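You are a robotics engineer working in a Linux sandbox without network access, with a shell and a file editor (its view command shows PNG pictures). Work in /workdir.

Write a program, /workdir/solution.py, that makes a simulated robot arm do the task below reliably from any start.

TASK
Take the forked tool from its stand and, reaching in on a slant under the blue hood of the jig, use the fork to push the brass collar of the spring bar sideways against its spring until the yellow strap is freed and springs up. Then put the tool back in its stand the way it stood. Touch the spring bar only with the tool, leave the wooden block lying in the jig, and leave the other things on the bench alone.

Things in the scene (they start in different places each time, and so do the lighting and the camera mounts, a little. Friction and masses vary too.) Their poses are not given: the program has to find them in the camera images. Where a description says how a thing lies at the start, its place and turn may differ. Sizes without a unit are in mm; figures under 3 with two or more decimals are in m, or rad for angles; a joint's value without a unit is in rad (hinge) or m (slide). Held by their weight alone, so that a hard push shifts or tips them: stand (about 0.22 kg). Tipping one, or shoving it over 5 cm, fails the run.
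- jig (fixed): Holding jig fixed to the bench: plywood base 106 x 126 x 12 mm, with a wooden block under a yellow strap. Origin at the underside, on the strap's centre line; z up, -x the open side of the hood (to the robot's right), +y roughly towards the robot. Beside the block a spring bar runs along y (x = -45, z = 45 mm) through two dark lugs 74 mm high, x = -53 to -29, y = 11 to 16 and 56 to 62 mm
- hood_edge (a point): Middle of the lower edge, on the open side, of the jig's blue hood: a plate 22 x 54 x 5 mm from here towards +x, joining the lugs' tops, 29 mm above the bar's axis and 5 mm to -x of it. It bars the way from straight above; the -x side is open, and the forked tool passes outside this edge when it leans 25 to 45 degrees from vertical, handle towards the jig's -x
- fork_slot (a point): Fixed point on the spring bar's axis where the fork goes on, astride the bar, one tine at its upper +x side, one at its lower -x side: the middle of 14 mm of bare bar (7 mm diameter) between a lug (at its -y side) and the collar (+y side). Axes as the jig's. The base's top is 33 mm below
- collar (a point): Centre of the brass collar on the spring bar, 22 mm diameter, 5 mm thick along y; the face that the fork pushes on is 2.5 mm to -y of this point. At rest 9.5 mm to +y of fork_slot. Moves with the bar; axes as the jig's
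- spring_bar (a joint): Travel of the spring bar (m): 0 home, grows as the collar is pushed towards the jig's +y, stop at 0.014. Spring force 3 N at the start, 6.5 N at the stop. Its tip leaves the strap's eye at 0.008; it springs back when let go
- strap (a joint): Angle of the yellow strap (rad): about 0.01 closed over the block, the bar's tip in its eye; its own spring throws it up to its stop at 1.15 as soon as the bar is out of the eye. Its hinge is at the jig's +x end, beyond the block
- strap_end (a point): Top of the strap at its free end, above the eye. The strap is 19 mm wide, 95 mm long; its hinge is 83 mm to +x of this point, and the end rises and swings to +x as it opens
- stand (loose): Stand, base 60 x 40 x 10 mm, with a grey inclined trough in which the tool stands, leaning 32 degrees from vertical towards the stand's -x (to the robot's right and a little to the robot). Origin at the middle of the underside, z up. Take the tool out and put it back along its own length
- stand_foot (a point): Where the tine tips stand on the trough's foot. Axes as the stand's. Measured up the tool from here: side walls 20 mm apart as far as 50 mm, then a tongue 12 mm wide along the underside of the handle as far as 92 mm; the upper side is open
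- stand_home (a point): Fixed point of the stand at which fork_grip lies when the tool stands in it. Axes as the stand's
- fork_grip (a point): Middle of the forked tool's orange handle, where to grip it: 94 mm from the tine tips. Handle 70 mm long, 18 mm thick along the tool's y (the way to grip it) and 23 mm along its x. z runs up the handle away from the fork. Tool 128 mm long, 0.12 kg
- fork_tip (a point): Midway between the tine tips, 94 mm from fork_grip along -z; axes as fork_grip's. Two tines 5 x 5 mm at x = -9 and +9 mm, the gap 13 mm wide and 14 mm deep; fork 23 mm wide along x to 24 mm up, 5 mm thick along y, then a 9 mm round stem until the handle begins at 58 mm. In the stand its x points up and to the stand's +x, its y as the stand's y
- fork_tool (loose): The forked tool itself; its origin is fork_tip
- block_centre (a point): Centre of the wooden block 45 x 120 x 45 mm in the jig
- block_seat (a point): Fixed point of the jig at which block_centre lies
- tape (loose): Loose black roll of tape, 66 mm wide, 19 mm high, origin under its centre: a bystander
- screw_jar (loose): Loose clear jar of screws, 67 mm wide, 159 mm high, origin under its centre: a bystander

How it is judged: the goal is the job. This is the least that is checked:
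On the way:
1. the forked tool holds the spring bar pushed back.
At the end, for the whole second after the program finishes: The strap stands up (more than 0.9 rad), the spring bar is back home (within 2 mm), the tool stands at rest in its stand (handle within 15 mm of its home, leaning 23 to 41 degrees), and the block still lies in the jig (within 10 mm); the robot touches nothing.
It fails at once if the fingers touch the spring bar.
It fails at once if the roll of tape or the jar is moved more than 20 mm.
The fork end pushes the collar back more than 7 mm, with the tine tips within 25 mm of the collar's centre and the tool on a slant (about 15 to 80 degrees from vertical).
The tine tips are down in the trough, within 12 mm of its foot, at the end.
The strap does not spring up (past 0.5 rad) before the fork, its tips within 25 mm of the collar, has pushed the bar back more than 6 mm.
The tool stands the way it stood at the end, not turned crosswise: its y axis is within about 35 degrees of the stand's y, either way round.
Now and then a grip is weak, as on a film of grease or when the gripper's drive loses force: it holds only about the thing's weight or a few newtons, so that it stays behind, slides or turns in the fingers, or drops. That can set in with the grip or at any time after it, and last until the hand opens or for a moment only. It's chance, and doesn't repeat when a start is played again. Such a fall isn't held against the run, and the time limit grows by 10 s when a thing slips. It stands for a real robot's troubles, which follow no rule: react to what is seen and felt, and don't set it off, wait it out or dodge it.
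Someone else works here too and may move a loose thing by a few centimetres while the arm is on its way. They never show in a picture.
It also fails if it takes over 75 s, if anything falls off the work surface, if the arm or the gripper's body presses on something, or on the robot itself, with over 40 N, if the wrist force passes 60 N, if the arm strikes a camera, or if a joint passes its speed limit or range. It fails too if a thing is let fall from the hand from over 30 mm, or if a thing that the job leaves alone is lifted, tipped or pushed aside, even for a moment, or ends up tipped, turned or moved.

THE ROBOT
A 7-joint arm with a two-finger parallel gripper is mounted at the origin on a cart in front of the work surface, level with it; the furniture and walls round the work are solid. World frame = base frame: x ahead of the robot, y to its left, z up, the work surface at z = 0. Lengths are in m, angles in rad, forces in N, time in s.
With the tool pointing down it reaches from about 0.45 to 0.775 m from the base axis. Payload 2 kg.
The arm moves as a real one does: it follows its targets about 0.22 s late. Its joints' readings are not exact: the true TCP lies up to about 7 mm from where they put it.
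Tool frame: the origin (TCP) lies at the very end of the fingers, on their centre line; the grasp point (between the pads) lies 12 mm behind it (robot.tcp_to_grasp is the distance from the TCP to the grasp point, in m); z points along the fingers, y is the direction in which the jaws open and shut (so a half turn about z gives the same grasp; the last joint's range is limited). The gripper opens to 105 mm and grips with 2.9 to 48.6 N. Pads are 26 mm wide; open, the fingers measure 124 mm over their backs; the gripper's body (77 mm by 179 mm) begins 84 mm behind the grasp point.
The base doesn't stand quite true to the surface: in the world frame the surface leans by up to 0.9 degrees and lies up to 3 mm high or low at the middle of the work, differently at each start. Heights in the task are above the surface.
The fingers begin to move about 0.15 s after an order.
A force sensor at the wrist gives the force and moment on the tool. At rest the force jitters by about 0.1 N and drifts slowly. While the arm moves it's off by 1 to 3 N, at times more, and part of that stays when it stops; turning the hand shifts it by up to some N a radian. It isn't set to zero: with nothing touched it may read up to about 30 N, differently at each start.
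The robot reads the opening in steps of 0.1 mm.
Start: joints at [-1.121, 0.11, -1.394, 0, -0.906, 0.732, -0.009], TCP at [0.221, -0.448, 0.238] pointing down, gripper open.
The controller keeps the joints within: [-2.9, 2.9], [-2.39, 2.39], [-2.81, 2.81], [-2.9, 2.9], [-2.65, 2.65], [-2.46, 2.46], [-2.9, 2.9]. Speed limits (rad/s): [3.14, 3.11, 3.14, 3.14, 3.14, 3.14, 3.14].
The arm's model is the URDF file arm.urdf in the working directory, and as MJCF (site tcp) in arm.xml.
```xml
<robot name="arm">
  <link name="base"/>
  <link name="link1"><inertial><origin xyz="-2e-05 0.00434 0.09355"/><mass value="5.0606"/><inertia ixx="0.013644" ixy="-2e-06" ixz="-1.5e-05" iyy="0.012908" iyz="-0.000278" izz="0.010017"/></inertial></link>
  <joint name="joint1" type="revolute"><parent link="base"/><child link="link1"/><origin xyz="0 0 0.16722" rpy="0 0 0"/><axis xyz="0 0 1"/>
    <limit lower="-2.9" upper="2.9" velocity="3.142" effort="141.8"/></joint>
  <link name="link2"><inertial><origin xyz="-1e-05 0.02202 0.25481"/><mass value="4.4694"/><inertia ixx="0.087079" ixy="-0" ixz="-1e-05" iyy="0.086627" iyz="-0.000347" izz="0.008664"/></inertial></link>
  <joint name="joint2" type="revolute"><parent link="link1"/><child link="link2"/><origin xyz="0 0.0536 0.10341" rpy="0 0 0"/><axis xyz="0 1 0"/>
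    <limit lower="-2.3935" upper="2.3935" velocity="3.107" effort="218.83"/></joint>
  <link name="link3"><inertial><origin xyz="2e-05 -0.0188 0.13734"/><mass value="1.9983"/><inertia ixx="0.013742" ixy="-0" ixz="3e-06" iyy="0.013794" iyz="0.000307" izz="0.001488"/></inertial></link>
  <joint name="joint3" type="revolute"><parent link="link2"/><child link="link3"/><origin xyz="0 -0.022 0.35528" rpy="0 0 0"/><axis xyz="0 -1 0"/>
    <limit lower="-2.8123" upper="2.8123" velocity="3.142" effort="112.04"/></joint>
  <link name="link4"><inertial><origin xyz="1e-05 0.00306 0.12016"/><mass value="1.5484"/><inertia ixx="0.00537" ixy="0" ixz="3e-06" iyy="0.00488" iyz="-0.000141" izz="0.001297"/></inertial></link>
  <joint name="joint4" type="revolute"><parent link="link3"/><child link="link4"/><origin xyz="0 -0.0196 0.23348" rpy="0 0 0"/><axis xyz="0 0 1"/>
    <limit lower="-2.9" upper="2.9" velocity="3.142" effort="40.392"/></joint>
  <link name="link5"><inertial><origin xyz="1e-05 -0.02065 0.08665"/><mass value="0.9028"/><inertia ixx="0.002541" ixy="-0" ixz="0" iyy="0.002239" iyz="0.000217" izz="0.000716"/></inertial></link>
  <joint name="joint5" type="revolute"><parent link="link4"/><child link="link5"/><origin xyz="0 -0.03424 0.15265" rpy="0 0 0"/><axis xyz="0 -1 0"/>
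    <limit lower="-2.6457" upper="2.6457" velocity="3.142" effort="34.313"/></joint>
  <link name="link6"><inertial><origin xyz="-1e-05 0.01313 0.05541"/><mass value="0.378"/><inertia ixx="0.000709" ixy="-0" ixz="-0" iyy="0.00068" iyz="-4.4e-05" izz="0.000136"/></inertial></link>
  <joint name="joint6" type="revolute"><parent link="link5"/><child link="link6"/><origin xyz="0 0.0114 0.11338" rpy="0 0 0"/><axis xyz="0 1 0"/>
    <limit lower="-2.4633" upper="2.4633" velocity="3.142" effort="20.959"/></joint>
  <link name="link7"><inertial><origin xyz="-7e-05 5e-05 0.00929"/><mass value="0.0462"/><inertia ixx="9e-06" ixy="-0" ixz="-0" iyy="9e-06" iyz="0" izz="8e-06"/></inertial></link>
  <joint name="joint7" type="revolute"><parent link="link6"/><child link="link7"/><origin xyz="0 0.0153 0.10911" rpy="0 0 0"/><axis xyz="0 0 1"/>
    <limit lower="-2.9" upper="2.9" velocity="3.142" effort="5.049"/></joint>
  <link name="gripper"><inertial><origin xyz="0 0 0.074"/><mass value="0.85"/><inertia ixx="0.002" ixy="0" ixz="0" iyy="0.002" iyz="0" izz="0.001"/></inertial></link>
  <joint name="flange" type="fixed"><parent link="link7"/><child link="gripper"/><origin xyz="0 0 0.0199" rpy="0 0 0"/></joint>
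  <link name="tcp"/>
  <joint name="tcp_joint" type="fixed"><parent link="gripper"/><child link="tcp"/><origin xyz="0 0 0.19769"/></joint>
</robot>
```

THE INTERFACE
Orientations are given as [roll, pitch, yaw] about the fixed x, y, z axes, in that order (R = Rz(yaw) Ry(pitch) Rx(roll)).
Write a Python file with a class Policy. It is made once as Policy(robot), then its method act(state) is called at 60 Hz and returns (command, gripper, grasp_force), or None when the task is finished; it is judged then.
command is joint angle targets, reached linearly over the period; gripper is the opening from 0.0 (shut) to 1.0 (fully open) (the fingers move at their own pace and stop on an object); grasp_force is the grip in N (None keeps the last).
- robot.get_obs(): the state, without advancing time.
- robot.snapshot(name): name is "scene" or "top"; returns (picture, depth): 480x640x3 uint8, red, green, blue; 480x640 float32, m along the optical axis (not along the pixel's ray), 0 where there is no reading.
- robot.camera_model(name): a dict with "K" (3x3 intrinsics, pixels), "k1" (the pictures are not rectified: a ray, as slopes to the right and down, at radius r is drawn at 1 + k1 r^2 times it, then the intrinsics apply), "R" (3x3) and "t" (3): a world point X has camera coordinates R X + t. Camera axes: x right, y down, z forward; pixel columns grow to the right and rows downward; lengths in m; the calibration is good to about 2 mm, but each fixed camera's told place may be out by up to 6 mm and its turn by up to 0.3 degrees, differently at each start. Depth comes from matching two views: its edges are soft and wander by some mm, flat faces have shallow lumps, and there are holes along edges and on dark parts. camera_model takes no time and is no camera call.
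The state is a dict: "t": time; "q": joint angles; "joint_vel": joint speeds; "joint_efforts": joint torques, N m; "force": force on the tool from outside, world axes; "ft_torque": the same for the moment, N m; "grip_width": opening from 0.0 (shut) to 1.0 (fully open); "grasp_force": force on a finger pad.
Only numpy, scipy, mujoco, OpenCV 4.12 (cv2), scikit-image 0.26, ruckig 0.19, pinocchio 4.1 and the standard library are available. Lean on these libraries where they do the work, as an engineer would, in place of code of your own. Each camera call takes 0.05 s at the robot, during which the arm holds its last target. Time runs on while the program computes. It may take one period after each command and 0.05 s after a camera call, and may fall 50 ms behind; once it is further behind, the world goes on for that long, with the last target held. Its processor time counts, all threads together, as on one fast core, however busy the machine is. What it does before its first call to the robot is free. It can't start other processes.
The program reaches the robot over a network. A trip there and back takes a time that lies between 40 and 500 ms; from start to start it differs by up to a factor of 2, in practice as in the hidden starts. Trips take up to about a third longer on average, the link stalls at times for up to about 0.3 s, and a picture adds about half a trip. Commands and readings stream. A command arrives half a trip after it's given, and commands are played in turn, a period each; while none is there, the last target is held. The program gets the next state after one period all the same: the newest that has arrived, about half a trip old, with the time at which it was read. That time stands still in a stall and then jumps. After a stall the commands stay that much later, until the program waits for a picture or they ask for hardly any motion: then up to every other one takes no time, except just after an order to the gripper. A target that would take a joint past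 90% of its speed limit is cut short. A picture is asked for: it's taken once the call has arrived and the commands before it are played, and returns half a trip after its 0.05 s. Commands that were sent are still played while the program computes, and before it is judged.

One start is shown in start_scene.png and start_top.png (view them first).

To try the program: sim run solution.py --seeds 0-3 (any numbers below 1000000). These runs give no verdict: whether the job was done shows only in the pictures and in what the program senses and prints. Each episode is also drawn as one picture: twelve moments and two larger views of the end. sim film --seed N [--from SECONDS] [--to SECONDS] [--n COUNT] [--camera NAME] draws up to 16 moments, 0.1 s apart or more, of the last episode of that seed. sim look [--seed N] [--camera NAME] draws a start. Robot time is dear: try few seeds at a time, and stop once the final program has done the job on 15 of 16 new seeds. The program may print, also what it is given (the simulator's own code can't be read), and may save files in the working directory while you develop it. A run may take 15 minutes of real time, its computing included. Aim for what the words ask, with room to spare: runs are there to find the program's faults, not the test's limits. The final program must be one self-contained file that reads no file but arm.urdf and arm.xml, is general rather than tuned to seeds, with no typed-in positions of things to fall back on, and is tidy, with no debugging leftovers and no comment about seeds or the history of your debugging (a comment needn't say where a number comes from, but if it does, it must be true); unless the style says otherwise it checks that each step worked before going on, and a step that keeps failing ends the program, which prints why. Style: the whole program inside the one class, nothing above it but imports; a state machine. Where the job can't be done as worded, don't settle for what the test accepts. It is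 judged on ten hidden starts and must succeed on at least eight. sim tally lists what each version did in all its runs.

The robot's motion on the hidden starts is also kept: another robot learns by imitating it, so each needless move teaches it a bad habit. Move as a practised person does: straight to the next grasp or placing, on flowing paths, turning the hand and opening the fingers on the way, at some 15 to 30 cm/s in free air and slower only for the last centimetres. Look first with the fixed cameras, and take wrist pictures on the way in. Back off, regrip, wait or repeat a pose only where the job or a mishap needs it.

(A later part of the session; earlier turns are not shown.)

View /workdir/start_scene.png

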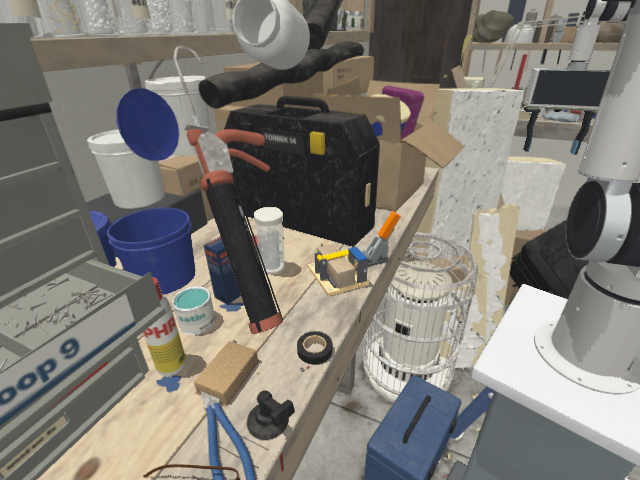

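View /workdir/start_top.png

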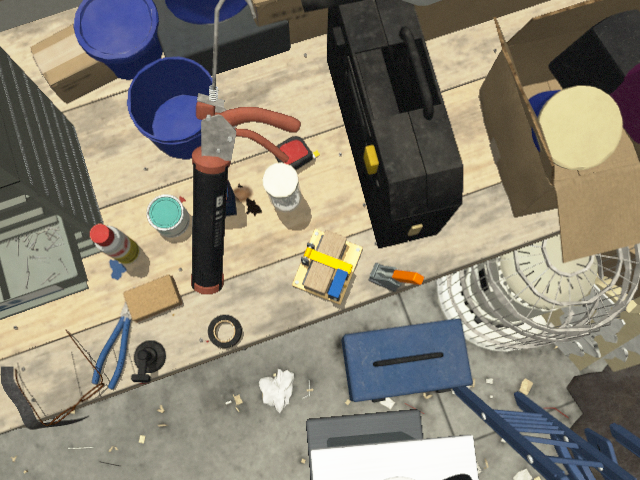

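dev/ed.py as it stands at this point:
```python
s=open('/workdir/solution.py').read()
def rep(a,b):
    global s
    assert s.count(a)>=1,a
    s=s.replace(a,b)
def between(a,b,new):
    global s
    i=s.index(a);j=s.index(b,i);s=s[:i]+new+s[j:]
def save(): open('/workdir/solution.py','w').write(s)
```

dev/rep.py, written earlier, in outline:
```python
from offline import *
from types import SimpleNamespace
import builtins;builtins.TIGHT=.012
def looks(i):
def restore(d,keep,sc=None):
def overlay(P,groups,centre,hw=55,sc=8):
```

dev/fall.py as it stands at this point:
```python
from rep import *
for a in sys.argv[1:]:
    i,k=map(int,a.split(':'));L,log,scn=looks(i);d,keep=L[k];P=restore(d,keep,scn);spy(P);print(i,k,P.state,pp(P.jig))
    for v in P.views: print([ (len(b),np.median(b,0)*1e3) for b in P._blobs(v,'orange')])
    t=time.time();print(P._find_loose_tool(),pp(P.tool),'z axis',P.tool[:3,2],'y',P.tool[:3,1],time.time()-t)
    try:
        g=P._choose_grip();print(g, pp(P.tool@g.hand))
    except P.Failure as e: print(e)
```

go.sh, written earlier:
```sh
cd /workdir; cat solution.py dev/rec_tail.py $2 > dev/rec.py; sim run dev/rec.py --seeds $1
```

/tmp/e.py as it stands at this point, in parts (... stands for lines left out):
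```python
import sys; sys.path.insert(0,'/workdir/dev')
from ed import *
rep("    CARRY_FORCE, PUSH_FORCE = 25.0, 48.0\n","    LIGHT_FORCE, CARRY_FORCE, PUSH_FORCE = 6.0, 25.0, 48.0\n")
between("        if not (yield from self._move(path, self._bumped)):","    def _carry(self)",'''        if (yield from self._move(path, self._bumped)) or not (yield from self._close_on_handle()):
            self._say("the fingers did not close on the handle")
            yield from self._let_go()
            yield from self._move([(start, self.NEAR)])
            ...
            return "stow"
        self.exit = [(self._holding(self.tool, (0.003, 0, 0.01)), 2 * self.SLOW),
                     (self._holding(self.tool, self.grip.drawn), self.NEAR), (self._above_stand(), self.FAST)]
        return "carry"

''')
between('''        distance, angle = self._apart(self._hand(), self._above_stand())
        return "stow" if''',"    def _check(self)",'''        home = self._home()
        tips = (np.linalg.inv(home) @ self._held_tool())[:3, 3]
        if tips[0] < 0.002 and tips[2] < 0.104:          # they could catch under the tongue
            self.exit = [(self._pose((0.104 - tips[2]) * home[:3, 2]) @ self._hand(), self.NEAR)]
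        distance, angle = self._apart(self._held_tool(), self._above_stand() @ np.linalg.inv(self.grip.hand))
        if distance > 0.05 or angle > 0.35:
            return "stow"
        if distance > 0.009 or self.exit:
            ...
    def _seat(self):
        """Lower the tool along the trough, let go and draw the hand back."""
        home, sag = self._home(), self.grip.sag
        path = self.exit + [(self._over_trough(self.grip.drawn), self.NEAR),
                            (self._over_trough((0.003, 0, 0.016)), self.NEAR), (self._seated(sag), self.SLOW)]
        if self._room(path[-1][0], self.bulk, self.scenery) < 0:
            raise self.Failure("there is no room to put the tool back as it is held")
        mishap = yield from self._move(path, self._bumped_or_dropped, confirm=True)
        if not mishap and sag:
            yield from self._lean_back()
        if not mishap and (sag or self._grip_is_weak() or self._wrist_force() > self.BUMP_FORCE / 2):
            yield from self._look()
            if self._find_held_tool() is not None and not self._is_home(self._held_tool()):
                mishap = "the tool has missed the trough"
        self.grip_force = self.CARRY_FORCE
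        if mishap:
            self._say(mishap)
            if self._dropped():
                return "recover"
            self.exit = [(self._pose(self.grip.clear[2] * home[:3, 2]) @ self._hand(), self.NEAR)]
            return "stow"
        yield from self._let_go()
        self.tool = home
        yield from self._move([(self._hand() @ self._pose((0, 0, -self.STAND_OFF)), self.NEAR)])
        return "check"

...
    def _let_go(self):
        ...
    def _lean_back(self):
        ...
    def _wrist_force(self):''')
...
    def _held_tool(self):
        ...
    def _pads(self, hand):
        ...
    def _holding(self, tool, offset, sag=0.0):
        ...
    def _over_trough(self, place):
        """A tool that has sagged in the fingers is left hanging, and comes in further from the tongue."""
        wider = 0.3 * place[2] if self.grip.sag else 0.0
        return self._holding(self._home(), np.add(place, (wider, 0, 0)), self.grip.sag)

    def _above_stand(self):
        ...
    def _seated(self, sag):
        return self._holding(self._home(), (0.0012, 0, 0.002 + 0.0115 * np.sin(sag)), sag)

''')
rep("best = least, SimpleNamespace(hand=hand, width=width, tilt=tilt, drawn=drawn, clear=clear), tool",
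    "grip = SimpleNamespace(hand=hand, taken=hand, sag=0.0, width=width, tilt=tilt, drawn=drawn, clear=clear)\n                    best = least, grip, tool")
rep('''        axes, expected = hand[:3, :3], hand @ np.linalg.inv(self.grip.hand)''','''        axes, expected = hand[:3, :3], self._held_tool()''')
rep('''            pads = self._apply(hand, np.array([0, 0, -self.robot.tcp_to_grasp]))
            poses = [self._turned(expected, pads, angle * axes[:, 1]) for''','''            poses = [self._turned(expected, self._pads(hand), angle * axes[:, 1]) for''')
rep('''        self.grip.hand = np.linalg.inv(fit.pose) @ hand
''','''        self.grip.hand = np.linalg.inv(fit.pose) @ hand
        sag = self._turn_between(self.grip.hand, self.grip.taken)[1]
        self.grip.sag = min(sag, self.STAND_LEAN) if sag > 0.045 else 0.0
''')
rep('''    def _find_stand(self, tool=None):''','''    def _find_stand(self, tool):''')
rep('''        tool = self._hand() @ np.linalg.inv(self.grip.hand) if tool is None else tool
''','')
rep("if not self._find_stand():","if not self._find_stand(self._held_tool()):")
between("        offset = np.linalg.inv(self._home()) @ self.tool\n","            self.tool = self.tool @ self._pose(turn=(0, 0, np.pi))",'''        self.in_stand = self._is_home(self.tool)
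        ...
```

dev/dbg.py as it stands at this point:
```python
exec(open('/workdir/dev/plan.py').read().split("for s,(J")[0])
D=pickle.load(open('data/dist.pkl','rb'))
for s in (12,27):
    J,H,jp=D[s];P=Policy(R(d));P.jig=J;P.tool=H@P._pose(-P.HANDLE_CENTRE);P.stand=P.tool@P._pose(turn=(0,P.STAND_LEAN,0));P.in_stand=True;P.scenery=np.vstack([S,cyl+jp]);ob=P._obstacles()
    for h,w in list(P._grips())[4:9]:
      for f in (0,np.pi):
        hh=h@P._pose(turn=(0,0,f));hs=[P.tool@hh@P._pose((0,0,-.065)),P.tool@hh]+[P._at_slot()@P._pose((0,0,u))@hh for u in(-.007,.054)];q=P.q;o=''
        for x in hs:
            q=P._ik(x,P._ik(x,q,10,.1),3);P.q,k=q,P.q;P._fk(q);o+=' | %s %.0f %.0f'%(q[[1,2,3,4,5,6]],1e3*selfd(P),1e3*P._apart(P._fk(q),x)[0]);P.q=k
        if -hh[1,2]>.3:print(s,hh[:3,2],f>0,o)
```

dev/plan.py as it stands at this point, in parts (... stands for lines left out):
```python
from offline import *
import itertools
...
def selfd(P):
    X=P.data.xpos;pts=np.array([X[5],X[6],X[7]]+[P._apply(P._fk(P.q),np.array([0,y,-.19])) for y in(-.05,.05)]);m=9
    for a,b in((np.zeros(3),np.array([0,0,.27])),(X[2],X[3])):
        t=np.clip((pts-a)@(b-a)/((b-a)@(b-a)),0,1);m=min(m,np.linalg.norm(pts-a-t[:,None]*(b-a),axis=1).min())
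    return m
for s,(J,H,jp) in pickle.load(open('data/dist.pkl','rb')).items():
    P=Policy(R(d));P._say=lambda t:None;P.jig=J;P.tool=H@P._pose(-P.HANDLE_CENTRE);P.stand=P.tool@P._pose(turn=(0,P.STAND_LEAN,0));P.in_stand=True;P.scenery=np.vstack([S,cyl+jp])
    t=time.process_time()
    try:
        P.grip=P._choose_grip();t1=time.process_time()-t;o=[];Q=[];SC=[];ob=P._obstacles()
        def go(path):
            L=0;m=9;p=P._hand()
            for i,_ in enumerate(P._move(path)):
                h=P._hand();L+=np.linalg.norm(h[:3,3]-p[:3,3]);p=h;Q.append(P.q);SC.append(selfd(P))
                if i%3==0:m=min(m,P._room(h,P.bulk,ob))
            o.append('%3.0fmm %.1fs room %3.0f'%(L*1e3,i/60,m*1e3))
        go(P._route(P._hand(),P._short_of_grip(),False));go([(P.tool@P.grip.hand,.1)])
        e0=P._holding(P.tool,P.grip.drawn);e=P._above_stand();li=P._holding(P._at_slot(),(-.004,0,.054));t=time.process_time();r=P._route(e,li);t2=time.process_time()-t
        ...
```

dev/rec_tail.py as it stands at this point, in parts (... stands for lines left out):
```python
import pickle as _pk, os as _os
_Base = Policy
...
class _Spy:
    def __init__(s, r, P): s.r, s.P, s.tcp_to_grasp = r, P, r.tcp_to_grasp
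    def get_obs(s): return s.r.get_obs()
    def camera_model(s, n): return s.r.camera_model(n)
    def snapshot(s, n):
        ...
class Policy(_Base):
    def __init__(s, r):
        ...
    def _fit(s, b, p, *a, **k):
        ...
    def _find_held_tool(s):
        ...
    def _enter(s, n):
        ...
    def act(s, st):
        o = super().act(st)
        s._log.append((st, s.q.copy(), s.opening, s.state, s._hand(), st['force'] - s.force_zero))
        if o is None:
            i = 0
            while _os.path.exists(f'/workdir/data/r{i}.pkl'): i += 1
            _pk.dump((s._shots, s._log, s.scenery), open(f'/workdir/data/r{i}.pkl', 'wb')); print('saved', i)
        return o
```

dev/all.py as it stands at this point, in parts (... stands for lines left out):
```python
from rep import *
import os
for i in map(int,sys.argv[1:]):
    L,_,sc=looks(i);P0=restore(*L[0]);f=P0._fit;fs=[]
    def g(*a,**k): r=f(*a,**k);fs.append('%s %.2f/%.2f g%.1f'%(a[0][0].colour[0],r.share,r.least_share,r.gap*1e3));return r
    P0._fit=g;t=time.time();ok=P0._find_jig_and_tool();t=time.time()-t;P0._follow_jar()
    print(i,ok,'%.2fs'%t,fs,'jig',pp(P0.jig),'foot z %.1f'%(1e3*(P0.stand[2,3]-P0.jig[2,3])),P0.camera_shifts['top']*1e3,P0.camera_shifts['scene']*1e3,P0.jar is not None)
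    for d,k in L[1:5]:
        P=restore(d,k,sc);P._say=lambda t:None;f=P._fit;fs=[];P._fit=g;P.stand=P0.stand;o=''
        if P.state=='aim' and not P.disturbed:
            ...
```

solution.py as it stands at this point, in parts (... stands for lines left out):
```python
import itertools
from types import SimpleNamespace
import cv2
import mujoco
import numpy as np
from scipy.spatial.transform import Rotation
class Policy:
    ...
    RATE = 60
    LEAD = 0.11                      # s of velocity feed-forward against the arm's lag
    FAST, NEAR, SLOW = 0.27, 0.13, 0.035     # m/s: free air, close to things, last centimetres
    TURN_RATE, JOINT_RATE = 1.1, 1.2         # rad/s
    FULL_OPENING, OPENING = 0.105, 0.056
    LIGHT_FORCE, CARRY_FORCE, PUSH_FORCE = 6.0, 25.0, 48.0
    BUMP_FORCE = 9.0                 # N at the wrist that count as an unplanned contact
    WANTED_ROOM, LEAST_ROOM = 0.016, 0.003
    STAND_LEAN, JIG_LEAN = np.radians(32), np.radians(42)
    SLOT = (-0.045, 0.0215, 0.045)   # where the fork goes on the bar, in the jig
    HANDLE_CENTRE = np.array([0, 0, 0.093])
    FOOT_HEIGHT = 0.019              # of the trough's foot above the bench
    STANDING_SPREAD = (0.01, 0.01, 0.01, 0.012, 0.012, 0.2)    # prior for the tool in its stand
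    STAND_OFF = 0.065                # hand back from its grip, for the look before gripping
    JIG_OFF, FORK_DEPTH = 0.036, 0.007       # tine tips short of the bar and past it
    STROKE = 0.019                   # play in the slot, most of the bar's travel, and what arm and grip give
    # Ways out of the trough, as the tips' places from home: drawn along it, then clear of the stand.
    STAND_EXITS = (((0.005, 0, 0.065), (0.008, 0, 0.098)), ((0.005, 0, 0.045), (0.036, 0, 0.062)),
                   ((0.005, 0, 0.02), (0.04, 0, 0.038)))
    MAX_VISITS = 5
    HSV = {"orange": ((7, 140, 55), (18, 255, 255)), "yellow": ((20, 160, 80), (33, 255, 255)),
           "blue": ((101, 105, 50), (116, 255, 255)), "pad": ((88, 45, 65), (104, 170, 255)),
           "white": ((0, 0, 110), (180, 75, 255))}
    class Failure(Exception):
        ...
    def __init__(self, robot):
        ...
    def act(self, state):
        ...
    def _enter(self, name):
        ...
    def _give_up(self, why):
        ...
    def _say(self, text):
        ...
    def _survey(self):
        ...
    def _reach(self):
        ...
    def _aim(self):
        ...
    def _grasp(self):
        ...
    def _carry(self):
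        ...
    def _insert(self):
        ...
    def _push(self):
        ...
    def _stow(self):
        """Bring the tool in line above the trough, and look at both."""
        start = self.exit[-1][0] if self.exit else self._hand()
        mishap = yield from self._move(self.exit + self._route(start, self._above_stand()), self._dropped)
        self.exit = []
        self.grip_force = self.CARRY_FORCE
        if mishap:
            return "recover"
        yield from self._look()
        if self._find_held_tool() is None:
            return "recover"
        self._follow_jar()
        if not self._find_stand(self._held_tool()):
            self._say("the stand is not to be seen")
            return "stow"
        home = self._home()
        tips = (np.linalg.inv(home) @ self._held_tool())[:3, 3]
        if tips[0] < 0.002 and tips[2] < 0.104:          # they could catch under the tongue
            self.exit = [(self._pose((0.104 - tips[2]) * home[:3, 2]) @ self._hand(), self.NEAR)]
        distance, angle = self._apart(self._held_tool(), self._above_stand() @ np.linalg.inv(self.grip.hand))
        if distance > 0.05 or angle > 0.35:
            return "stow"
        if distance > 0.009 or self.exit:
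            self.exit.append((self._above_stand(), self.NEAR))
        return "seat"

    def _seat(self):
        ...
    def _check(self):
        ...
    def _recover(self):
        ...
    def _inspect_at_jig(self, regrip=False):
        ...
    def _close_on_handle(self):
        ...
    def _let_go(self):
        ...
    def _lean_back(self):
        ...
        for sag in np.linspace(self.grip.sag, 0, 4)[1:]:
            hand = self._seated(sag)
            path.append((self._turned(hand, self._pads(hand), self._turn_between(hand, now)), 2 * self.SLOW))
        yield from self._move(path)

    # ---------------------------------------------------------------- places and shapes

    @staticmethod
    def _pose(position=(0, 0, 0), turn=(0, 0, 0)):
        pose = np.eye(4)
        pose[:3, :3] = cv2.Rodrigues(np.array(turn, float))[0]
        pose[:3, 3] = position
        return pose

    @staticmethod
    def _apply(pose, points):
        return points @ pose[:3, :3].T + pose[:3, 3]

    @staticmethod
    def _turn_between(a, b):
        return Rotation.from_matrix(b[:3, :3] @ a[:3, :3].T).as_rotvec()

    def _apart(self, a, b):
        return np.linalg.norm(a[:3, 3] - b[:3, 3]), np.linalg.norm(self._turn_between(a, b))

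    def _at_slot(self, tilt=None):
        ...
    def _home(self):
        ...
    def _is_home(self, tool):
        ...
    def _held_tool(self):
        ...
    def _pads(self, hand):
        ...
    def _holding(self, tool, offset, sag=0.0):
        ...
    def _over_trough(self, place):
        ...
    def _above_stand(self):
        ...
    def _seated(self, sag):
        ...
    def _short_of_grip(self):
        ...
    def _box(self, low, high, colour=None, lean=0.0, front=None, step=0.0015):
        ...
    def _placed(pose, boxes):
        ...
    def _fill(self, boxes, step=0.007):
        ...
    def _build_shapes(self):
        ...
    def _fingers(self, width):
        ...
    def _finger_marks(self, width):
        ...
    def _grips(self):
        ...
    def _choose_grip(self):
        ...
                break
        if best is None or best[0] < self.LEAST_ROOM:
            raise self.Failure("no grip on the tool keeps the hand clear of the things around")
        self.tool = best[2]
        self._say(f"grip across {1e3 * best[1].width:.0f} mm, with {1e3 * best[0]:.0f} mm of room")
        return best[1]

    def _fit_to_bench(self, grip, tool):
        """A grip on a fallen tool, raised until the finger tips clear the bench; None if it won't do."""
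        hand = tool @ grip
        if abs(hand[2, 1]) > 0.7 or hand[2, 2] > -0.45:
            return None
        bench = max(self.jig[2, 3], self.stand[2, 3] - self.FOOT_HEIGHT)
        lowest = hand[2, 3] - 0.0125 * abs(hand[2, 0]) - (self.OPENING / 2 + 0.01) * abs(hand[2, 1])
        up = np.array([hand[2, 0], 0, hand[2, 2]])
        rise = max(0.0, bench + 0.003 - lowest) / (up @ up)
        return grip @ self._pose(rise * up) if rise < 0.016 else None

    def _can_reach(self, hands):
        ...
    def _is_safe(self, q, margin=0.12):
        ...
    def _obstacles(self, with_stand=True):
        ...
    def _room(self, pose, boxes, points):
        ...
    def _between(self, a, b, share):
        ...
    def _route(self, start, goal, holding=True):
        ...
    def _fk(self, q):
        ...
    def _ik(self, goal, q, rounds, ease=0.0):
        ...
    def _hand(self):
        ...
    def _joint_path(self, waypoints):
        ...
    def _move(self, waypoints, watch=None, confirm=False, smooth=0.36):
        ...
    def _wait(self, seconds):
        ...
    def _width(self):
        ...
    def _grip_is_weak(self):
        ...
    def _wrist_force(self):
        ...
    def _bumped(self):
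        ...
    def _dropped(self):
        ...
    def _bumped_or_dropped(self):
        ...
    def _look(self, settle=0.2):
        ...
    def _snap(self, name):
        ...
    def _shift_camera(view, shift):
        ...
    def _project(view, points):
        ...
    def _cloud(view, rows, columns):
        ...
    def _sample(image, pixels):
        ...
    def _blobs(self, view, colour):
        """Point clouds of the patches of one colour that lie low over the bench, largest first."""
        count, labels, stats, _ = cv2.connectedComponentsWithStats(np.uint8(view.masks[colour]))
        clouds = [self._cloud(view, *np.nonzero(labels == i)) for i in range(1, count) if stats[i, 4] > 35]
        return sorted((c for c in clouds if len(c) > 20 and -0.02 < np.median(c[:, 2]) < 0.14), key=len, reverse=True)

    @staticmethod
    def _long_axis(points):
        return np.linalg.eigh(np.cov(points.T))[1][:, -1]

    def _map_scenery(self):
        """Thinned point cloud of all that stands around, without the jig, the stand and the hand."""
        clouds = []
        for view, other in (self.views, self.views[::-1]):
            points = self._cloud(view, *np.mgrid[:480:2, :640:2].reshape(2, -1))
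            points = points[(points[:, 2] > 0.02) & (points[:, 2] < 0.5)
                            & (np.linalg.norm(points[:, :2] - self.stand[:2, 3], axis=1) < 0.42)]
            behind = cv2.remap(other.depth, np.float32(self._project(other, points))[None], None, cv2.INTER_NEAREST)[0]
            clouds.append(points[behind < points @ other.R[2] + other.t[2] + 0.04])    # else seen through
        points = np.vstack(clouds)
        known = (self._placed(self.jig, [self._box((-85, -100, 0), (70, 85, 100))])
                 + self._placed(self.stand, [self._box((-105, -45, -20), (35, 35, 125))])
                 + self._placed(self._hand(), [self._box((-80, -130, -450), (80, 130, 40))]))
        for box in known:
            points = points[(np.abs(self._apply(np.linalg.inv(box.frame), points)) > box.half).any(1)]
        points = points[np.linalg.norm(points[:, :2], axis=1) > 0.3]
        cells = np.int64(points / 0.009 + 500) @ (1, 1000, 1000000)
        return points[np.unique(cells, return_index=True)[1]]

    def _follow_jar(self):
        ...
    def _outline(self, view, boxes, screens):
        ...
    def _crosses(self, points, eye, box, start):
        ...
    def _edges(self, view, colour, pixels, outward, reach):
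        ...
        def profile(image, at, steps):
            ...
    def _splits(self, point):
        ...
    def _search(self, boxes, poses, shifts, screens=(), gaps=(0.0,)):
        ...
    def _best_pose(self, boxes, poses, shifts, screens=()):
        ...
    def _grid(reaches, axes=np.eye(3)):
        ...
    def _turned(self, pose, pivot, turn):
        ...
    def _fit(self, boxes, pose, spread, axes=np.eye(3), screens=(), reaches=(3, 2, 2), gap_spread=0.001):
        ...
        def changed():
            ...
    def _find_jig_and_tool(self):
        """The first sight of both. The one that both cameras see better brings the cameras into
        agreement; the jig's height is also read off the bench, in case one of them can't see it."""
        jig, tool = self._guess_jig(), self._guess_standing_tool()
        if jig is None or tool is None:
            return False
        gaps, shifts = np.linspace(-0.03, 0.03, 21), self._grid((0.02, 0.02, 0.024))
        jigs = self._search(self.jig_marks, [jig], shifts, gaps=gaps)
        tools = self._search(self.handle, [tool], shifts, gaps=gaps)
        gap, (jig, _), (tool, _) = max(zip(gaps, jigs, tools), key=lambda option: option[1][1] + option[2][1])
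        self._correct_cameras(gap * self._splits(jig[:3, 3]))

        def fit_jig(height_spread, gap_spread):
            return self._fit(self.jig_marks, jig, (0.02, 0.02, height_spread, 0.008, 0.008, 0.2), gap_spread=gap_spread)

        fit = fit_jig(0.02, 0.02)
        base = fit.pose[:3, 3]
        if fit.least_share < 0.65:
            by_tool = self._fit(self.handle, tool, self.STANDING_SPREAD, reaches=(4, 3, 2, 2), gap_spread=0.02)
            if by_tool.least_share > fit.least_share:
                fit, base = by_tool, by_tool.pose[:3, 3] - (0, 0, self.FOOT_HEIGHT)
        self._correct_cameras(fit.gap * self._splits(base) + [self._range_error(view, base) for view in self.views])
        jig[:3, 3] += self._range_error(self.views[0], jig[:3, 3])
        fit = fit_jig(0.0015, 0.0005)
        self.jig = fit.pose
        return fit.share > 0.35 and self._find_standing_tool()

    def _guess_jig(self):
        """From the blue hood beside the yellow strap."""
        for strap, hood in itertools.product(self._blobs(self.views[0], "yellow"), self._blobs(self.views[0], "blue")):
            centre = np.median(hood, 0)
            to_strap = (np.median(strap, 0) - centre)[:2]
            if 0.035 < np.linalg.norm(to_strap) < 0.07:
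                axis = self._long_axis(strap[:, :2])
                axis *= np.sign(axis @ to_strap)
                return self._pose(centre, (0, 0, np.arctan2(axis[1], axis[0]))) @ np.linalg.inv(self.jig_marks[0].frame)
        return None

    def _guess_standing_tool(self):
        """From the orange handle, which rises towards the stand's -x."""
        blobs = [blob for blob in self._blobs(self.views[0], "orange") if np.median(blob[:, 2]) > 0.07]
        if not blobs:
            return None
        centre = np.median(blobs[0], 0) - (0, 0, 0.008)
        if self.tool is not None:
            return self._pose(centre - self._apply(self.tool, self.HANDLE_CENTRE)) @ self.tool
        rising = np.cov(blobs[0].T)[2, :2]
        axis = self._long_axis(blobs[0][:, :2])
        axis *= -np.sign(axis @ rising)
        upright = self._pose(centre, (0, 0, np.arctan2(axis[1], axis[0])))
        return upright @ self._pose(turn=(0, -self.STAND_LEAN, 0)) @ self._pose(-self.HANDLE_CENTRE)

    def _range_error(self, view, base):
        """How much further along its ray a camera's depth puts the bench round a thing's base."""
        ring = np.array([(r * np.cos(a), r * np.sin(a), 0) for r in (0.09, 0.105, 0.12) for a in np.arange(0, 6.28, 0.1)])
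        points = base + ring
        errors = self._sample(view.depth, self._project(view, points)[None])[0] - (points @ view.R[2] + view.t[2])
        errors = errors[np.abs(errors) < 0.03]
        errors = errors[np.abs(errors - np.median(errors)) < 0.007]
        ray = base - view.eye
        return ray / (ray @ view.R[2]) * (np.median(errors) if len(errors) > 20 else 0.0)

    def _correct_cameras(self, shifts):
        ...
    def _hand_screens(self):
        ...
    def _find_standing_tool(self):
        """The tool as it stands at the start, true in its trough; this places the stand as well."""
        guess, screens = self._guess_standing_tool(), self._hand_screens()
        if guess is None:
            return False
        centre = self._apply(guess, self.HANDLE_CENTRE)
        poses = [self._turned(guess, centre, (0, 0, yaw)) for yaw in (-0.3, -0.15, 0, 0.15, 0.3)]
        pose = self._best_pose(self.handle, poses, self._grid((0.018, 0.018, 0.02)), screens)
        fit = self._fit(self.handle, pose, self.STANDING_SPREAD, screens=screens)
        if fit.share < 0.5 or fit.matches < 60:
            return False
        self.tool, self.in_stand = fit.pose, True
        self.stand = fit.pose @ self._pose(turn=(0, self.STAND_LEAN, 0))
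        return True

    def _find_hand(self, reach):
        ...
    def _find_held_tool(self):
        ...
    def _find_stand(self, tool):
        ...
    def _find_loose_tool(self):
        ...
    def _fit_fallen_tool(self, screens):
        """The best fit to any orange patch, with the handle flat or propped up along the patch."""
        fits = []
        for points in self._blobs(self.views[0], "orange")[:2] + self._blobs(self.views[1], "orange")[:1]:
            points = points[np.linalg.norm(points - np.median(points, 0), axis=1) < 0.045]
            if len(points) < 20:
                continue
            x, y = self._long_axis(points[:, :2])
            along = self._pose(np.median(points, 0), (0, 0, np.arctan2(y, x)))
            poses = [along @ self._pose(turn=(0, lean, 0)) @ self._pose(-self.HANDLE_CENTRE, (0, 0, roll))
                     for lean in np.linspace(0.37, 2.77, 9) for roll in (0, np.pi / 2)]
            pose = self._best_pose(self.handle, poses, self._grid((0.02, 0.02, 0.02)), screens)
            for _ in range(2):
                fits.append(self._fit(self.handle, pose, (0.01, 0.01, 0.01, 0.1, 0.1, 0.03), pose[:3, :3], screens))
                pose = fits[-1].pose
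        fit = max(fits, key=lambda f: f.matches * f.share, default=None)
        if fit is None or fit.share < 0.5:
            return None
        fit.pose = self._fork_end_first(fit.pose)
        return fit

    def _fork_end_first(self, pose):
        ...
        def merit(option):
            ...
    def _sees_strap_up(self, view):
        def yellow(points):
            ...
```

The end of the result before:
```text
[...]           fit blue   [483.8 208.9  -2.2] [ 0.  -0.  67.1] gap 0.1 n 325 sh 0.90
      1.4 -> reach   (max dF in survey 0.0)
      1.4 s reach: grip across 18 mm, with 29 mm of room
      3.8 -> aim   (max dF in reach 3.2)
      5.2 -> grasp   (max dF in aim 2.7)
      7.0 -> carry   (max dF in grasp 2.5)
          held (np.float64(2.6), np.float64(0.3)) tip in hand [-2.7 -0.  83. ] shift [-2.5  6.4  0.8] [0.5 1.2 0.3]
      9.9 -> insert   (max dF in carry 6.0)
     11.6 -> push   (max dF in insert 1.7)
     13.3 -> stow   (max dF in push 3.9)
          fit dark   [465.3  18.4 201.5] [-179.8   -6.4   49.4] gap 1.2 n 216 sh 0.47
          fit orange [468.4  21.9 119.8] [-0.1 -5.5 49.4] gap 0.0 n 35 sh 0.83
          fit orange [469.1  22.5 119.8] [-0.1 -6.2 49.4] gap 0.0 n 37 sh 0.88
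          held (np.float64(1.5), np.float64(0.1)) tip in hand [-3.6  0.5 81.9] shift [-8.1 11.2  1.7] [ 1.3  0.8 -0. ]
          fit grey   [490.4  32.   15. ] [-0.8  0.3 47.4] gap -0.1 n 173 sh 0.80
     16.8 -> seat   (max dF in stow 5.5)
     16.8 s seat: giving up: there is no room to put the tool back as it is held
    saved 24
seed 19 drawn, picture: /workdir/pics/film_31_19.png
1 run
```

```bash
cd /workdir && cat > /tmp/e.py <<'EOF'
import sys; sys.path.insert(0,'/workdir/dev')
from ed import *
rep('''        sag = self._turn_between(self.grip.hand, self.grip.taken)[1]
        self.grip.sag = min(sag, self.STAND_LEAN) if sag > 0.045 else 0.0
''','')
rep('''        if self._room(path[-1][0], self.bulk, self.scenery) < 0:
            raise self.Failure("there is no room to put the tool back as it is held")
''','')
rep('''        start = self.exit[-1][0] if self.exit else self._hand()
''','''        self._allow_for_sag()
        start = self.exit[-1][0] if self.exit else self._hand()
''')
rep('''        home = self._home()
        tips = (np''','''        self._allow_for_sag()
        home = self._home()
        tips = (np''')
rep('''    def _fit_to_bench(self''','''    def _allow_for_sag(self):
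        """A tool that has swung down in the fingers would do so again if the hand were turned to
        make up for it. Leave it hanging on its way into the trough, as far as there is room."""
        sag = min(self._turn_between(self.grip.hand, self.grip.taken)[1], self.STAND_LEAN)
        for self.grip.sag in (sag, sag / 2, 0.0) if sag > 0.045 else (0.0,):
            hands = self._above_stand(), self._over_trough(self.grip.drawn), self._seated(self.grip.sag)
            if min(self._room(hand, self.bulk, self.scenery) for hand in hands) > 0:
                return
        raise self.Failure("there is no room to put the tool back as it is held")

    def _fit_to_bench(self''')
rep('''        """A tool that has sagged in the fingers is left hanging, and comes in further from the tongue."""''','''        """Hand pose for the tips at a place from home; a sagged tool keeps further from the tongue."""''')
save()
EOF
python3 /tmp/e.py; cat > /tmp/p.py <<'EOF'
import sys; sys.path.insert(0,'/workdir/dev')
exec(open('/workdir/dev/plan.py').read().split("    t=time.process_time()\n    try")[0]+'''
    g=P.grip=P._choose_grip()
    if g.width>.02: continue
    h=g.hand.copy();o=[]
    for a in (.2,.45,.7):
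        g.taken=h;g.hand=P._turned(h,np.array([0,0,.094]),(0,-a,0))
        try: P._allow_for_sag();o.append(round(g.sag,2))
        except P.Failure: o.append(None)
    g.hand=h;g.taken=P._pose(turn=(0,.44,0))@h;P._allow_for_sag();print(s,o,'fake',g.sag)
''')
EOF
python3 /tmp/p.py
```

```text
6 [np.float64(0.2), np.float64(0.45), np.float64(0.56)] fake 0.22000000000000003
8 [np.float64(0.2), np.float64(0.45), np.float64(0.56)] fake 0.22000000000000003
18 [np.float64(0.2), np.float64(0.45), np.float64(0.56)] fake 0.22000000000000003
19 [np.float64(0.2), np.float64(0.45), np.float64(0.56)] fake 0.22000000000000003
20 [np.float64(0.2), np.float64(0.23), np.float64(0.28)] fake 0.22000000000000006
22 [np.float64(0.2), np.float64(0.45), np.float64(0.56)] fake 0.22000000000000003
23 [np.float64(0.2), np.float64(0.45), np.float64(0.28)] fake 0.0
25 [np.float64(0.2), np.float64(0.45), np.float64(0.56)] fake 0.22000000000000003
```

```bash
cd /workdir && cat > dev/hook2.py <<'EOF'

_Rec = Policy
class Policy(_Rec):
    # development only: grip at an angle, then treat the tool as having sagged 30 degrees in the fingers
    def _grips(s):
        g = list(super()._grips())
        return g if s.disturbed else g[3:4]
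    def _choose_grip(s):
        g = super()._choose_grip()
        if not s.disturbed: g.taken = s._turned(g.hand, np.array([0, 0, .094]), (0, np.radians(30), 0))
        return g
EOF
bash dev/go.sh 25 dev/hook2.py
```

```text
seed 25: ran (21.43 s, 1.42 s of it while the program computed)
  peaks (forces smoothed over 0.04 s; joint_speed as a share of its limit): {'wrist_N': 7.85, 'joint_speed': 0.3}
  printed:
          fit blue   [472.5 133.4  -2.9] [ 0.3  0.1 72.8] gap -0.7 n 329 sh 0.91
          fit blue   [472.5 133.4  -2.6] [ 0.3  0.1 72.8] gap -0.1 n 329 sh 0.91
          fit orange [ 467.3 -143.9  -20.5] [ -0.1 -32.  -81.6] gap -0.6 n 118 sh 0.48
      0.7 s survey: the jig or the tool is not to be seen
      0.7 -> survey   (max dF in survey 0.0)
          fit blue   [472.4 133.4  -2.5] [ 0.3  0.1 72.8] gap -0.1 n 328 sh 0.91
          fit blue   [472.4 133.3  -2.5] [ 0.3  0.1 72.8] gap -0.0 n 328 sh 0.91
      1.7 -> reach   (max dF in survey 0.0)
      1.7 s reach: grip across 18 mm, with 12 mm of room
      3.7 -> aim   (max dF in reach 3.4)
      4.6 -> grasp   (max dF in aim 2.4)
      6.3 -> carry   (max dF in grasp 2.2)
          held (np.float64(1.8), np.float64(0.2)) tip in hand [-48.4   0.5  68.8] shift [-8.7 -3.3  4. ] [-0.1  1.3  0.1]
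      9.1 -> insert   (max dF in carry 4.5)
     10.5 -> push   (max dF in insert 1.3)
     11.9 -> stow   (max dF in push 11.2)
          fit dark   [454.8 -78.  203. ] [-179.2  -47.    64.8] gap -0.7 n 717 sh 0.80
          fit orange [460.4 -64.3 119.9] [  0.4 -15.9  65.4] gap -0.7 n 123 sh 0.92
          fit orange [461.  -63.2 120.2] [  0.5 -16.8  65.4] gap -0.5 n 117 sh 0.89
          held (np.float64(1.1), np.float64(0.2)) tip in hand [-49.6   0.3  68.1] shift [-11.8   1.4   4. ] [0.5 1.7 0.4]
          fit grey   [473.8 -47.3  17.3] [-0.2  0.4 65.6] gap -1.9 n 244 sh 0.79
     14.5 -> seat   (max dF in stow 5.9)
          fit dark   [459.3 -83.   91.3] [179.4 -45.9  65.6] gap -1.3 n 458 sh 0.51
          fit orange [474.1 -52.3  17.6] [ -0.8 -28.   65.6] gap -1.8 n 139 sh 0.92
          held (np.float64(2.3), np.float64(12.3)) tip in hand [-29.2   0.   75.8] shift [-9.8  0.2  2.3] [0.3 0.9 0.1]
     18.9 -> check   (max dF in seat 6.5)
          fit orange [474.7 -53.1  16.7] [ -0.9 -30.4  65.6] gap -1.6 n 244 sh 1.00
          fit grey   [472.9 -51.4  17.2] [-0.3  0.4 64.4] gap -0.7 n 190 sh 0.72
     19.7 -> done   (max dF in check 2.1)
     19.7 s done: the strap is up and the tool is back in its stand
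    saved 25
seed 25 drawn, picture: /workdir/pics/film_32_25.png
1 run
```

```bash
cd /workdir && cat dev/tip.py; python3 dev/tip.py 14 15 16 17 21 22 23 24 25; python3 - <<'EOF'
import pickle,numpy as np
np.set_printoptions(precision=1,suppress=True,linewidth=200)
for r in (25,22,17,16):
    sh,log,_=pickle.load(open(f'/workdir/data/r{r}.pkl','rb'))
    i=[i for i,l in enumerate(log) if l[3]=='push'];i=i[-1]
    J=sh[-1][4]['jig'][:3,:3]
    print(r);print(np.array([J.T@l[5] for l in log[i-66:i+40:4]]).T)
EOF
HW=45 SC=6 python3 dev/rep.py 25:0
```

```text
from rep import *
import solution,builtins
for i in map(int,sys.argv[1:]):
    L,log,sc=looks(i);ks=[k for k,l in enumerate(log) if l[3]=='push']
    if not ks: continue
    cand=[x for x in L if x[1]['state'] in('carry','insert') and x[0]['obs']['t']<log[ks[0]][0]['t']];d,k=cand[-1];P=restore(d,k,sc);P._say=lambda t:None
    A=restore(*L[1],sc);A._find_hand(.018);A._find_standing_tool();k0=[j for j,l in enumerate(log) if l[3]=="carry"][0];truegrip=np.linalg.inv(A.tool)@A.hand_shift@A._fk(log[k0][0]["q"])@A.hand_twist
    seg=log[ks[0]:ks[0]+60];F=np.array([-l[5]@P.jig[:3,1] for l in seg]);F-=F[:20].mean();j=np.argmax((F>2)&(np.arange(len(F))>20));o=''
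    a=(2-F[j-1])/(F[j]-F[j-1]);q=seg[j-1][0]['q']*(1-a)+a*seg[j][0]['q']
    for builtins.TIGHT in(.1,.012):
        P=restore(d,k,sc);P._find_hand(.018);P.grip.hand=truegrip;P._find_held_tool();T=np.linalg.inv(P.jig)@P.hand_shift@P._fk(q)@P.hand_twist@np.linalg.inv(P.grip.hand)
        s=np.linalg.inv(P._at_slot())@P.jig@T;o+='  tip at touch %s'%(P._apply(s,np.array([0,0,.005]))*1e3)
    print(i,P.grip.width,o)
14 0.023   tip at touch [-0.13  5.98 -2.12]  tip at touch [-0.13  5.98 -2.12]
15 0.023   tip at touch [-1.06  3.73 -3.71]  tip at touch [-1.06  3.73 -3.71]
16 0.023   tip at touch [ 0.56  6.37 -3.84]  tip at touch [ 0.56  6.37 -3.84]
17 0.023   tip at touch [ 1.57  4.6  -2.95]  tip at touch [ 1.57  4.6  -2.95]
21 0.023   tip at touch [ 6.06 33.27 -5.76]  tip at touch [ 6.06 33.27 -5.76]
22 0.018   tip at touch [-1.09  4.82 -3.77]  tip at touch [-1.09  4.82 -3.77]
23 0.023   tip at touch [ 1.83  5.01 -3.  ]  tip at touch [ 1.83  5.01 -3.  ]
24 0.018   tip at touch [-1.06  5.81 -2.78]  tip at touch [-1.06  5.81 -2.78]
25 0.018   tip at touch [ 2.71  3.76 -3.73]  tip at touch [ 2.71  3.76 -3.73]
25
[[-0.1 -0.4 -0.3 -0.2 -0.2 -0.3 -0.5 -0.  -8.2 -5.6 -4.2 -1.5 -1.3  0.2  0.5  0.1  0.1  0.3  0.1  0.3  0.2  0.3  0.3  0.3  0.9  0.1 -0.4]
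 [ 0.5  0.3  0.3  0.5  0.4  0.4  0.2  0.  -1.4 -1.4 -1.  -4.5 -3.7 -4.5 -4.8 -5.1 -5.3 -5.8 -5.7 -5.8 -5.8 -5.9 -5.7 -5.8 -5.3 -5.1 -3.9]
 [-0.3 -0.4 -0.5 -0.  -0.4  0.1  0.5  0.1  7.2  4.4  4.9  4.6  2.   1.3  0.5  0.2  0.2 -0.1  0.  -0.   0.1  0.  -0.   0.1 -0.3  0.3  0.5]]
22
[[ 0.3 -0.3 -0.3 -0.3 -0.  -0.4 -0.3 -0.5 -0.2 -0.1 -0.1  0.7  0.8  0.4 -0.1  0.1  1.   1.1  0.7  0.9  0.8  0.9  1.1  1.   0.8  0.9  0.9]
 [-0.8 -0.5 -0.7 -0.5 -0.7 -0.7 -0.6 -0.5 -0.7 -1.2 -1.  -0.8 -1.6 -3.6 -4.5 -4.9 -5.3 -6.3 -6.3 -6.4 -6.4 -6.4 -6.3 -6.3 -6.3 -6.4 -6.3]
 [ 0.2 -0.1  0.1  0.1  0.1  0.1  0.2  0.2 -0.1  0.4  0.2  0.3  0.4  0.   0.8  0.1  0.  -0.2 -0.2 -0.2 -0.2 -0.2 -0.1 -0.2 -0.4 -0.2 -0.1]]
17
[[-0.2 -0.2 -0.1  0.1  0.1 -0.1 -0.1 -0.1 -0.3  0.3 -0.1  0.2  0.6  0.6  0.2  0.6  0.6  0.8  0.8  0.7  0.9  0.8  0.8  0.9  1.1  0.7 -0. ]
 [ 0.3  0.3  0.  -0.1 -0.1 -0.1 -0.2 -0.1 -0.  -0.4 -0.  -0.5 -2.7 -3.8 -4.7 -5.2 -5.3 -6.  -6.1 -5.9 -6.  -5.9 -5.8 -6.  -6.  -6.1 -6.2]
 [-0.3 -0.3 -0.4 -0.4 -0.4 -0.5 -0.2 -0.4 -0.4  0.1 -0.5  0.  -1.3 -0.3 -0.8 -0.3  0.1  0.   0.3  0.1  0.2  0.2  0.1  0.2  0.9  0.5  0.5]]
16
[[-0.3 -0.4 -0.1 -0.3 -0.2 -0.3 -0.2 -0.2 -2.  -1.  -0.3 -0.6 -0.8 -0.6 -0.4 -0.5 -0.  -0.2 -0.2 -0.2 -0.2 -0.2 -0.2 -0.  -0.5 -0.5  0.2]
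 [-0.2 -0.1 -0.1 -0.1 -0.2 -0.3 -0.3 -0.5 -0.2 -0.7 -3.  -3.4 -3.9 -3.5 -4.5 -4.9 -5.1 -5.4 -5.6 -5.6 -5.4 -5.4 -5.4 -5.6 -5.5 -4.  -3.2]
 [-0.1 -0.  -0.2 -0.4 -0.2 -0.1  0.4 -0.7  0.6 -0.5 -0.3 -0.1 -0.9 -1.  -1.4 -0.2 -0.3  0.1  0.   0.1  0.1  0.2  0.1  0.1 -0.9 -0.7 -1. ]]
25 0 survey
     fit blue [472.46 133.42  -2.91] [ 0.3   0.13 72.78] gap -0.7 n 329 share 0.91  16ms
     fit blue [472.46 133.37  -2.64] [ 0.26  0.11 72.78] gap -0.1 n 329 share 0.91  15ms
     fit orange [ 467.31 -143.92  -20.46] [ -0.14 -32.04 -81.56] gap -0.6 n 118 share 0.48  15ms
Traceback (most recent call last):
  File "/workdir/dev/rep.py", line 46, in <module>
    cv2.imwrite('/workdir/pics/a.png',np.hstack([show(*map(int,a.split(':'))) for a in sys.argv[1:]]))
                                                 ~~~~^^^^^^^^^^^^^^^^^^^^^^^^
  File "/workdir/dev/rep.py", line 35, in show
    P._find_jig_and_tool();P._find_stand(P.tool);return overlay(P,[(P._placed(P.jig,P.jig_marks),[]),(P._placed(P.tool,P.handle),[]),(P._placed(P.stand,P.stand_body),[])],(P.tool[:3,3]+P.jig[:3,3])/2,hw,sc)
                           ~~~~~~~~~~~~~^^^^^^^^
  File "/workdir/solution.py", line 1044, in _find_stand
    screens = self._hand_screens() + self._placed(tool, self.handle) + self._placed(self.jig, self.jig_body[:2])
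                                     ~~~~~~~~~~~~^^^^^^^^^^^^^^^^^^^
  File "/workdir/solution.py", line 387, in _placed
    return [SimpleNamespace(**{**vars(box), "frame": pose @ box.frame}) for box in boxes]
                                                     ~~~~~^~~~~~~~~~~
ValueError: matmul: Input operand 0 does not have enough dimensions (has 0, gufunc core with signature (n?,k),(k,m?)->(n?,m?) requires 1)
```

```bash
cd /workdir && cat > /tmp/e.py <<'EOF'
import sys; sys.path.insert(0,'/workdir/dev')
from ed import *
rep("JIG_OFF, FORK_DEPTH = 0.036, 0.007 ","JIG_OFF, FORK_DEPTH = 0.036, 0.005 ")
between("    def _guess_standing_tool(self):","    def _range_error",'''    def _guess_standing_tool(self):
        """Rough poses from the orange handle: turned as last seen or, at first, leaning either way."""
        blobs = [blob for blob in self._blobs(self.views[0], "orange") if np.median(blob[:, 2]) > 0.07]
        if not blobs:
            return []
        centre = np.median(blobs[0], 0) - (0, 0, 0.008)
        if self.tool is not None:
            return [self._pose(centre - self._apply(self.tool, self.HANDLE_CENTRE)) @ self.tool]
        leaning = self._pose(turn=(0, -self.STAND_LEAN, 0)) @ self._pose(-self.HANDLE_CENTRE)
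        return [self._pose(centre, (0, 0, self._heading(blobs[0]) + half_turn)) @ leaning for half_turn in (0, np.pi)]

''')
rep('''        jig, tool = self._guess_jig(), self._guess_standing_tool()
        if jig is None or tool is None:''','''        jig, guesses = self._guess_jig(), self._guess_standing_tool()
        if jig is None or not guesses:''')
rep("self._search(self.handle, [tool], shifts, gaps=gaps)","self._search(self.handle, guesses, shifts, gaps=gaps)")
between("        guess, screens = self._guess_standing_tool()","        pose = self._best_pose(self.handle, poses, self._grid((0.018, 0.018, 0.02))",'''        screens = self._hand_screens()
        poses = [self._turned(guess, self._apply(guess, self.HANDLE_CENTRE), (0, 0, yaw))
                 for guess in self._guess_standing_tool() for yaw in (-0.45, -0.3, -0.15, 0, 0.15, 0.3, 0.45)]
        if not poses:
            return False
''')
between("    @staticmethod\n    def _long_axis","    def _map_scenery",'''    @staticmethod
    def _heading(points):
        """Direction of a patch's length, seen from above; good to a half turn."""
        x, y = np.linalg.eigh(np.cov(points[:, :2].T))[1][:, -1]
        return np.arctan2(y, x)

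''')
rep('''                axis = self._long_axis(strap[:, :2])
                axis *= np.sign(axis @ to_strap)
                return self._pose(centre, (0, 0, np.arctan2(axis[1], axis[0]))) @ np.linalg.inv(self.jig_marks[0].frame)''','''                yaw = self._heading(strap)
                yaw += np.pi * (to_strap @ (np.cos(yaw), np.sin(yaw)) < 0)
                return self._pose(centre, (0, 0, yaw)) @ np.linalg.inv(self.jig_marks[0].frame)''')
rep('''            points = points[np.linalg.norm(points - np.median(points, 0), axis=1) < 0.045]
            if len(points) < 20:
                continue
            x, y = self._long_axis(points[:, :2])
            along = self._pose(np.median(points, 0), (0, 0, np.arctan2(y, x)))''','''            along = self._pose(np.median(points, 0), (0, 0, self._heading(points)))''')
rep('''        return sorted((c for c in clouds if len(c) > 20 and''','''        clouds = [c[np.linalg.norm(c - np.median(c, 0), axis=1) < 0.05] for c in clouds if len(c)]    # no stray depths
        return sorted((c for c in clouds if len(c) > 20 and''')
save()
EOF
python3 /tmp/e.py; cat > dev/surv.py <<'EOF'
from rep import *
import glob
for i in map(int,sys.argv[1:]):
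    shots,log,sc=pickle.load(open(f'/workdir/data/r{i}.pkl','rb'));a,b=shots[:2]
    P=restore({'top':[a[1]],'scene':[b[1]],'top_m':a[2],'scene_m':b[2],'obs':b[3]},b[4]);f=P._fit;fs=[]
    def g(*a,**k): r=f(*a,**k);fs.append('%s %.2f/%.2f'%(a[0][0].colour[0],r.share,r.least_share));return r
    P._fit=g;gs=P._guess_standing_tool();t=time.time();ok=P._find_jig_and_tool();t=time.time()-t
    print(i,ok,'%.2fs'%t,fs,'guess',[int(np.degrees(np.arctan2(-G[0,1],G[1,1]))) for G in gs],pp(P.stand) if ok else '','foot %.1f'%(1e3*(P.stand[2,3]-P.jig[2,3])) if ok else '')
EOF
python3 dev/surv.py $(seq 0 25); python3 dev/fall.py 18:3 20:4 | grep True; ls data/look | head
```

```text
0 True 0.30s ['b 0.89/0.89', 'b 0.88/0.88', 'o 1.00/0.99'] guess [65, -114] [485.82 -57.62  20.13] [-0.46  0.24 58.1 ] foot 17.5
1 True 0.34s ['b 0.91/0.90', 'b 0.90/0.89', 'o 1.00/1.00'] guess [64, -115] [531.74  92.76  16.63] [-0.65  0.13 60.1 ] foot 17.9
2 True 0.32s ['b 0.88/0.88', 'b 0.88/0.88', 'o 0.99/0.98'] guess [67, -112] [492.   112.74   5.01] [-0.83  0.05 70.25] foot 18.2
3 True 0.29s ['b 0.89/0.89', 'b 0.88/0.88', 'o 1.00/0.99'] guess [65, -114] [485.84 -57.61  20.09] [-0.46  0.24 58.1 ] foot 17.5
4 True 0.33s ['b 0.90/0.89', 'b 0.89/0.89', 'o 1.00/0.99'] guess [58, -121] [495.16 -62.38  10.56] [-0.74  0.04 55.96] foot 19.1
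5 True 0.22s ['b 0.90/0.90', 'b 0.90/0.90', 'o 0.97/0.94'] guess [76, -103] [485.19  92.1   26.88] [-0.5   0.34 74.12] foot 20.4
6 True 0.21s ['b 0.90/0.90', 'b 0.90/0.90', 'o 0.97/0.94'] guess [76, -103] [485.23  92.12  26.7 ] [-0.49  0.33 74.12] foot 20.3
7 True 0.27s ['b 0.91/0.91', 'b 0.92/0.91', 'o 0.97/0.94'] guess [45, -134] [486.77 -30.44  12.59] [-0.43  0.37 46.31] foot 19.6
8 True 0.32s ['b 0.93/0.90', 'b 0.93/0.90', 'o 0.96/0.96'] guess [68, -111] [481.87  65.55  11.09] [-0.68  0.14 66.35] foot 16.4
9 True 0.95s ['b 0.91/0.90', 'b 0.91/0.90', 'o 0.98/0.98'] guess [62, -117] [474.5   99.26  19.1 ] [-0.47  0.36 61.22] foot 18.6
10 True 1.21s ['b 0.90/0.89', 'b 0.90/0.89', 'o 0.93/0.93'] guess [67, -112] [582.32 112.02  22.99] [-0.62  0.31 67.26] foot 21.8
11 True 0.60s ['b 0.71/0.65', 'b 0.72/0.66', 'o 0.98/0.97'] guess [65, -114] [495.02  47.28  20.08] [-0.64  0.12 66.22] foot 20.9
12 True 0.55s ['b 0.90/0.89', 'b 0.90/0.90', 'o 0.98/0.96'] guess [59, -120] [603.89  94.21   9.56] [-0.54 -0.05 56.41] foot 19.3
13 True 0.28s ['b 0.53/0.14', 'o 0.96/0.93', 'b 0.52/0.12', 'o 0.96/0.93'] guess [61, -118] [490.49  47.2   27.53] [-0.36  0.51 61.83] foot 21.1
14 True 0.30s ['b 0.53/0.14', 'o 0.96/0.93', 'b 0.52/0.13', 'o 0.96/0.93'] guess [61, -118] [490.48  47.19  27.53] [-0.36  0.52 61.83] foot 21.2
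15 True 0.22s ['b 0.91/0.90', 'b 0.91/0.90', 'o 0.99/0.98'] guess [85, -94] [497.27  49.04  19.57] [-0.69  0.23 79.49] foot 18.4
16 True 0.23s ['b 0.86/0.86', 'b 0.87/0.86', 'o 0.97/0.94'] guess [80, -99] [497.2   25.61  16.75] [-0.88  0.13 72.97] foot 20.8
17 True 0.25s ['b 0.90/0.89', 'b 0.90/0.90', 'o 0.98/0.96'] guess [59, -120] [603.89  94.21   9.56] [-0.54 -0.05 56.41] foot 19.3
18 True 0.26s ['b 0.90/0.88', 'b 0.90/0.88', 'o 1.00/1.00'] guess [62, -117] [537.8  101.79  19.61] [-0.38  0.07 59.73] foot 18.2
19 True 0.26s ['b 0.91/0.91', 'b 0.91/0.91', 'o 0.99/0.98'] guess [67, -112] [493.63 -56.65  22.1 ] [-0.63  0.25 65.23] foot 19.4
20 True 1.00s ['b 0.91/0.91', 'b 0.92/0.91', 'o 0.99/0.98'] guess [62, -117] [503.89  31.19  15.08] [-0.72  0.22 60.97] foot 19.7
21 True 0.30s ['b 0.91/0.89', 'b 0.91/0.89', 'o 0.96/0.94'] guess [58, -121] [483.55 -26.02  21.23] [-0.6   0.26 50.94] foot 19.9
22 True 0.20s ['b 0.91/0.91', 'b 0.91/0.91', 'o 0.98/0.97'] guess [67, -112] [493.68 -56.61  21.96] [-0.63  0.25 65.25] foot 19.3
23 True 0.25s ['b 0.90/0.88', 'b 0.90/0.88', 'o 1.00/1.00'] guess [62, -117] [537.86 101.84  19.44] [-0.38  0.07 59.75] foot 18.2
24 True 0.26s ['b 0.90/0.89', 'b 0.90/0.89', 'o 0.97/0.97'] guess [58, -121] [490.22  32.49  15.02] [-0.45  0.2  48.57] foot 17.2
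25 True 0.23s ['b 0.91/0.91', 'b 0.91/0.91', 'o 0.93/0.87'] guess [74, -105] [473.85 -49.76  17.47] [-0.11  0.23 65.11] foot 20.1
True [478.28 109.55   9.1 ] [ 87.74  -0.63 -99.96] z axis [-0.98  0.17  0.04] y [0.04 0.   1.  ] 0.5011434555053711
True [462.44 -48.01  34.51] [-102.45    4.41 -153.62] z axis [ 0.45 -0.87 -0.21] y [-0.03  0.23 -0.97] 0.6563780307769775
10.png
11.png
12.png
13.png
14.png
15.png
16.png
17.png
18.png
19.png
```

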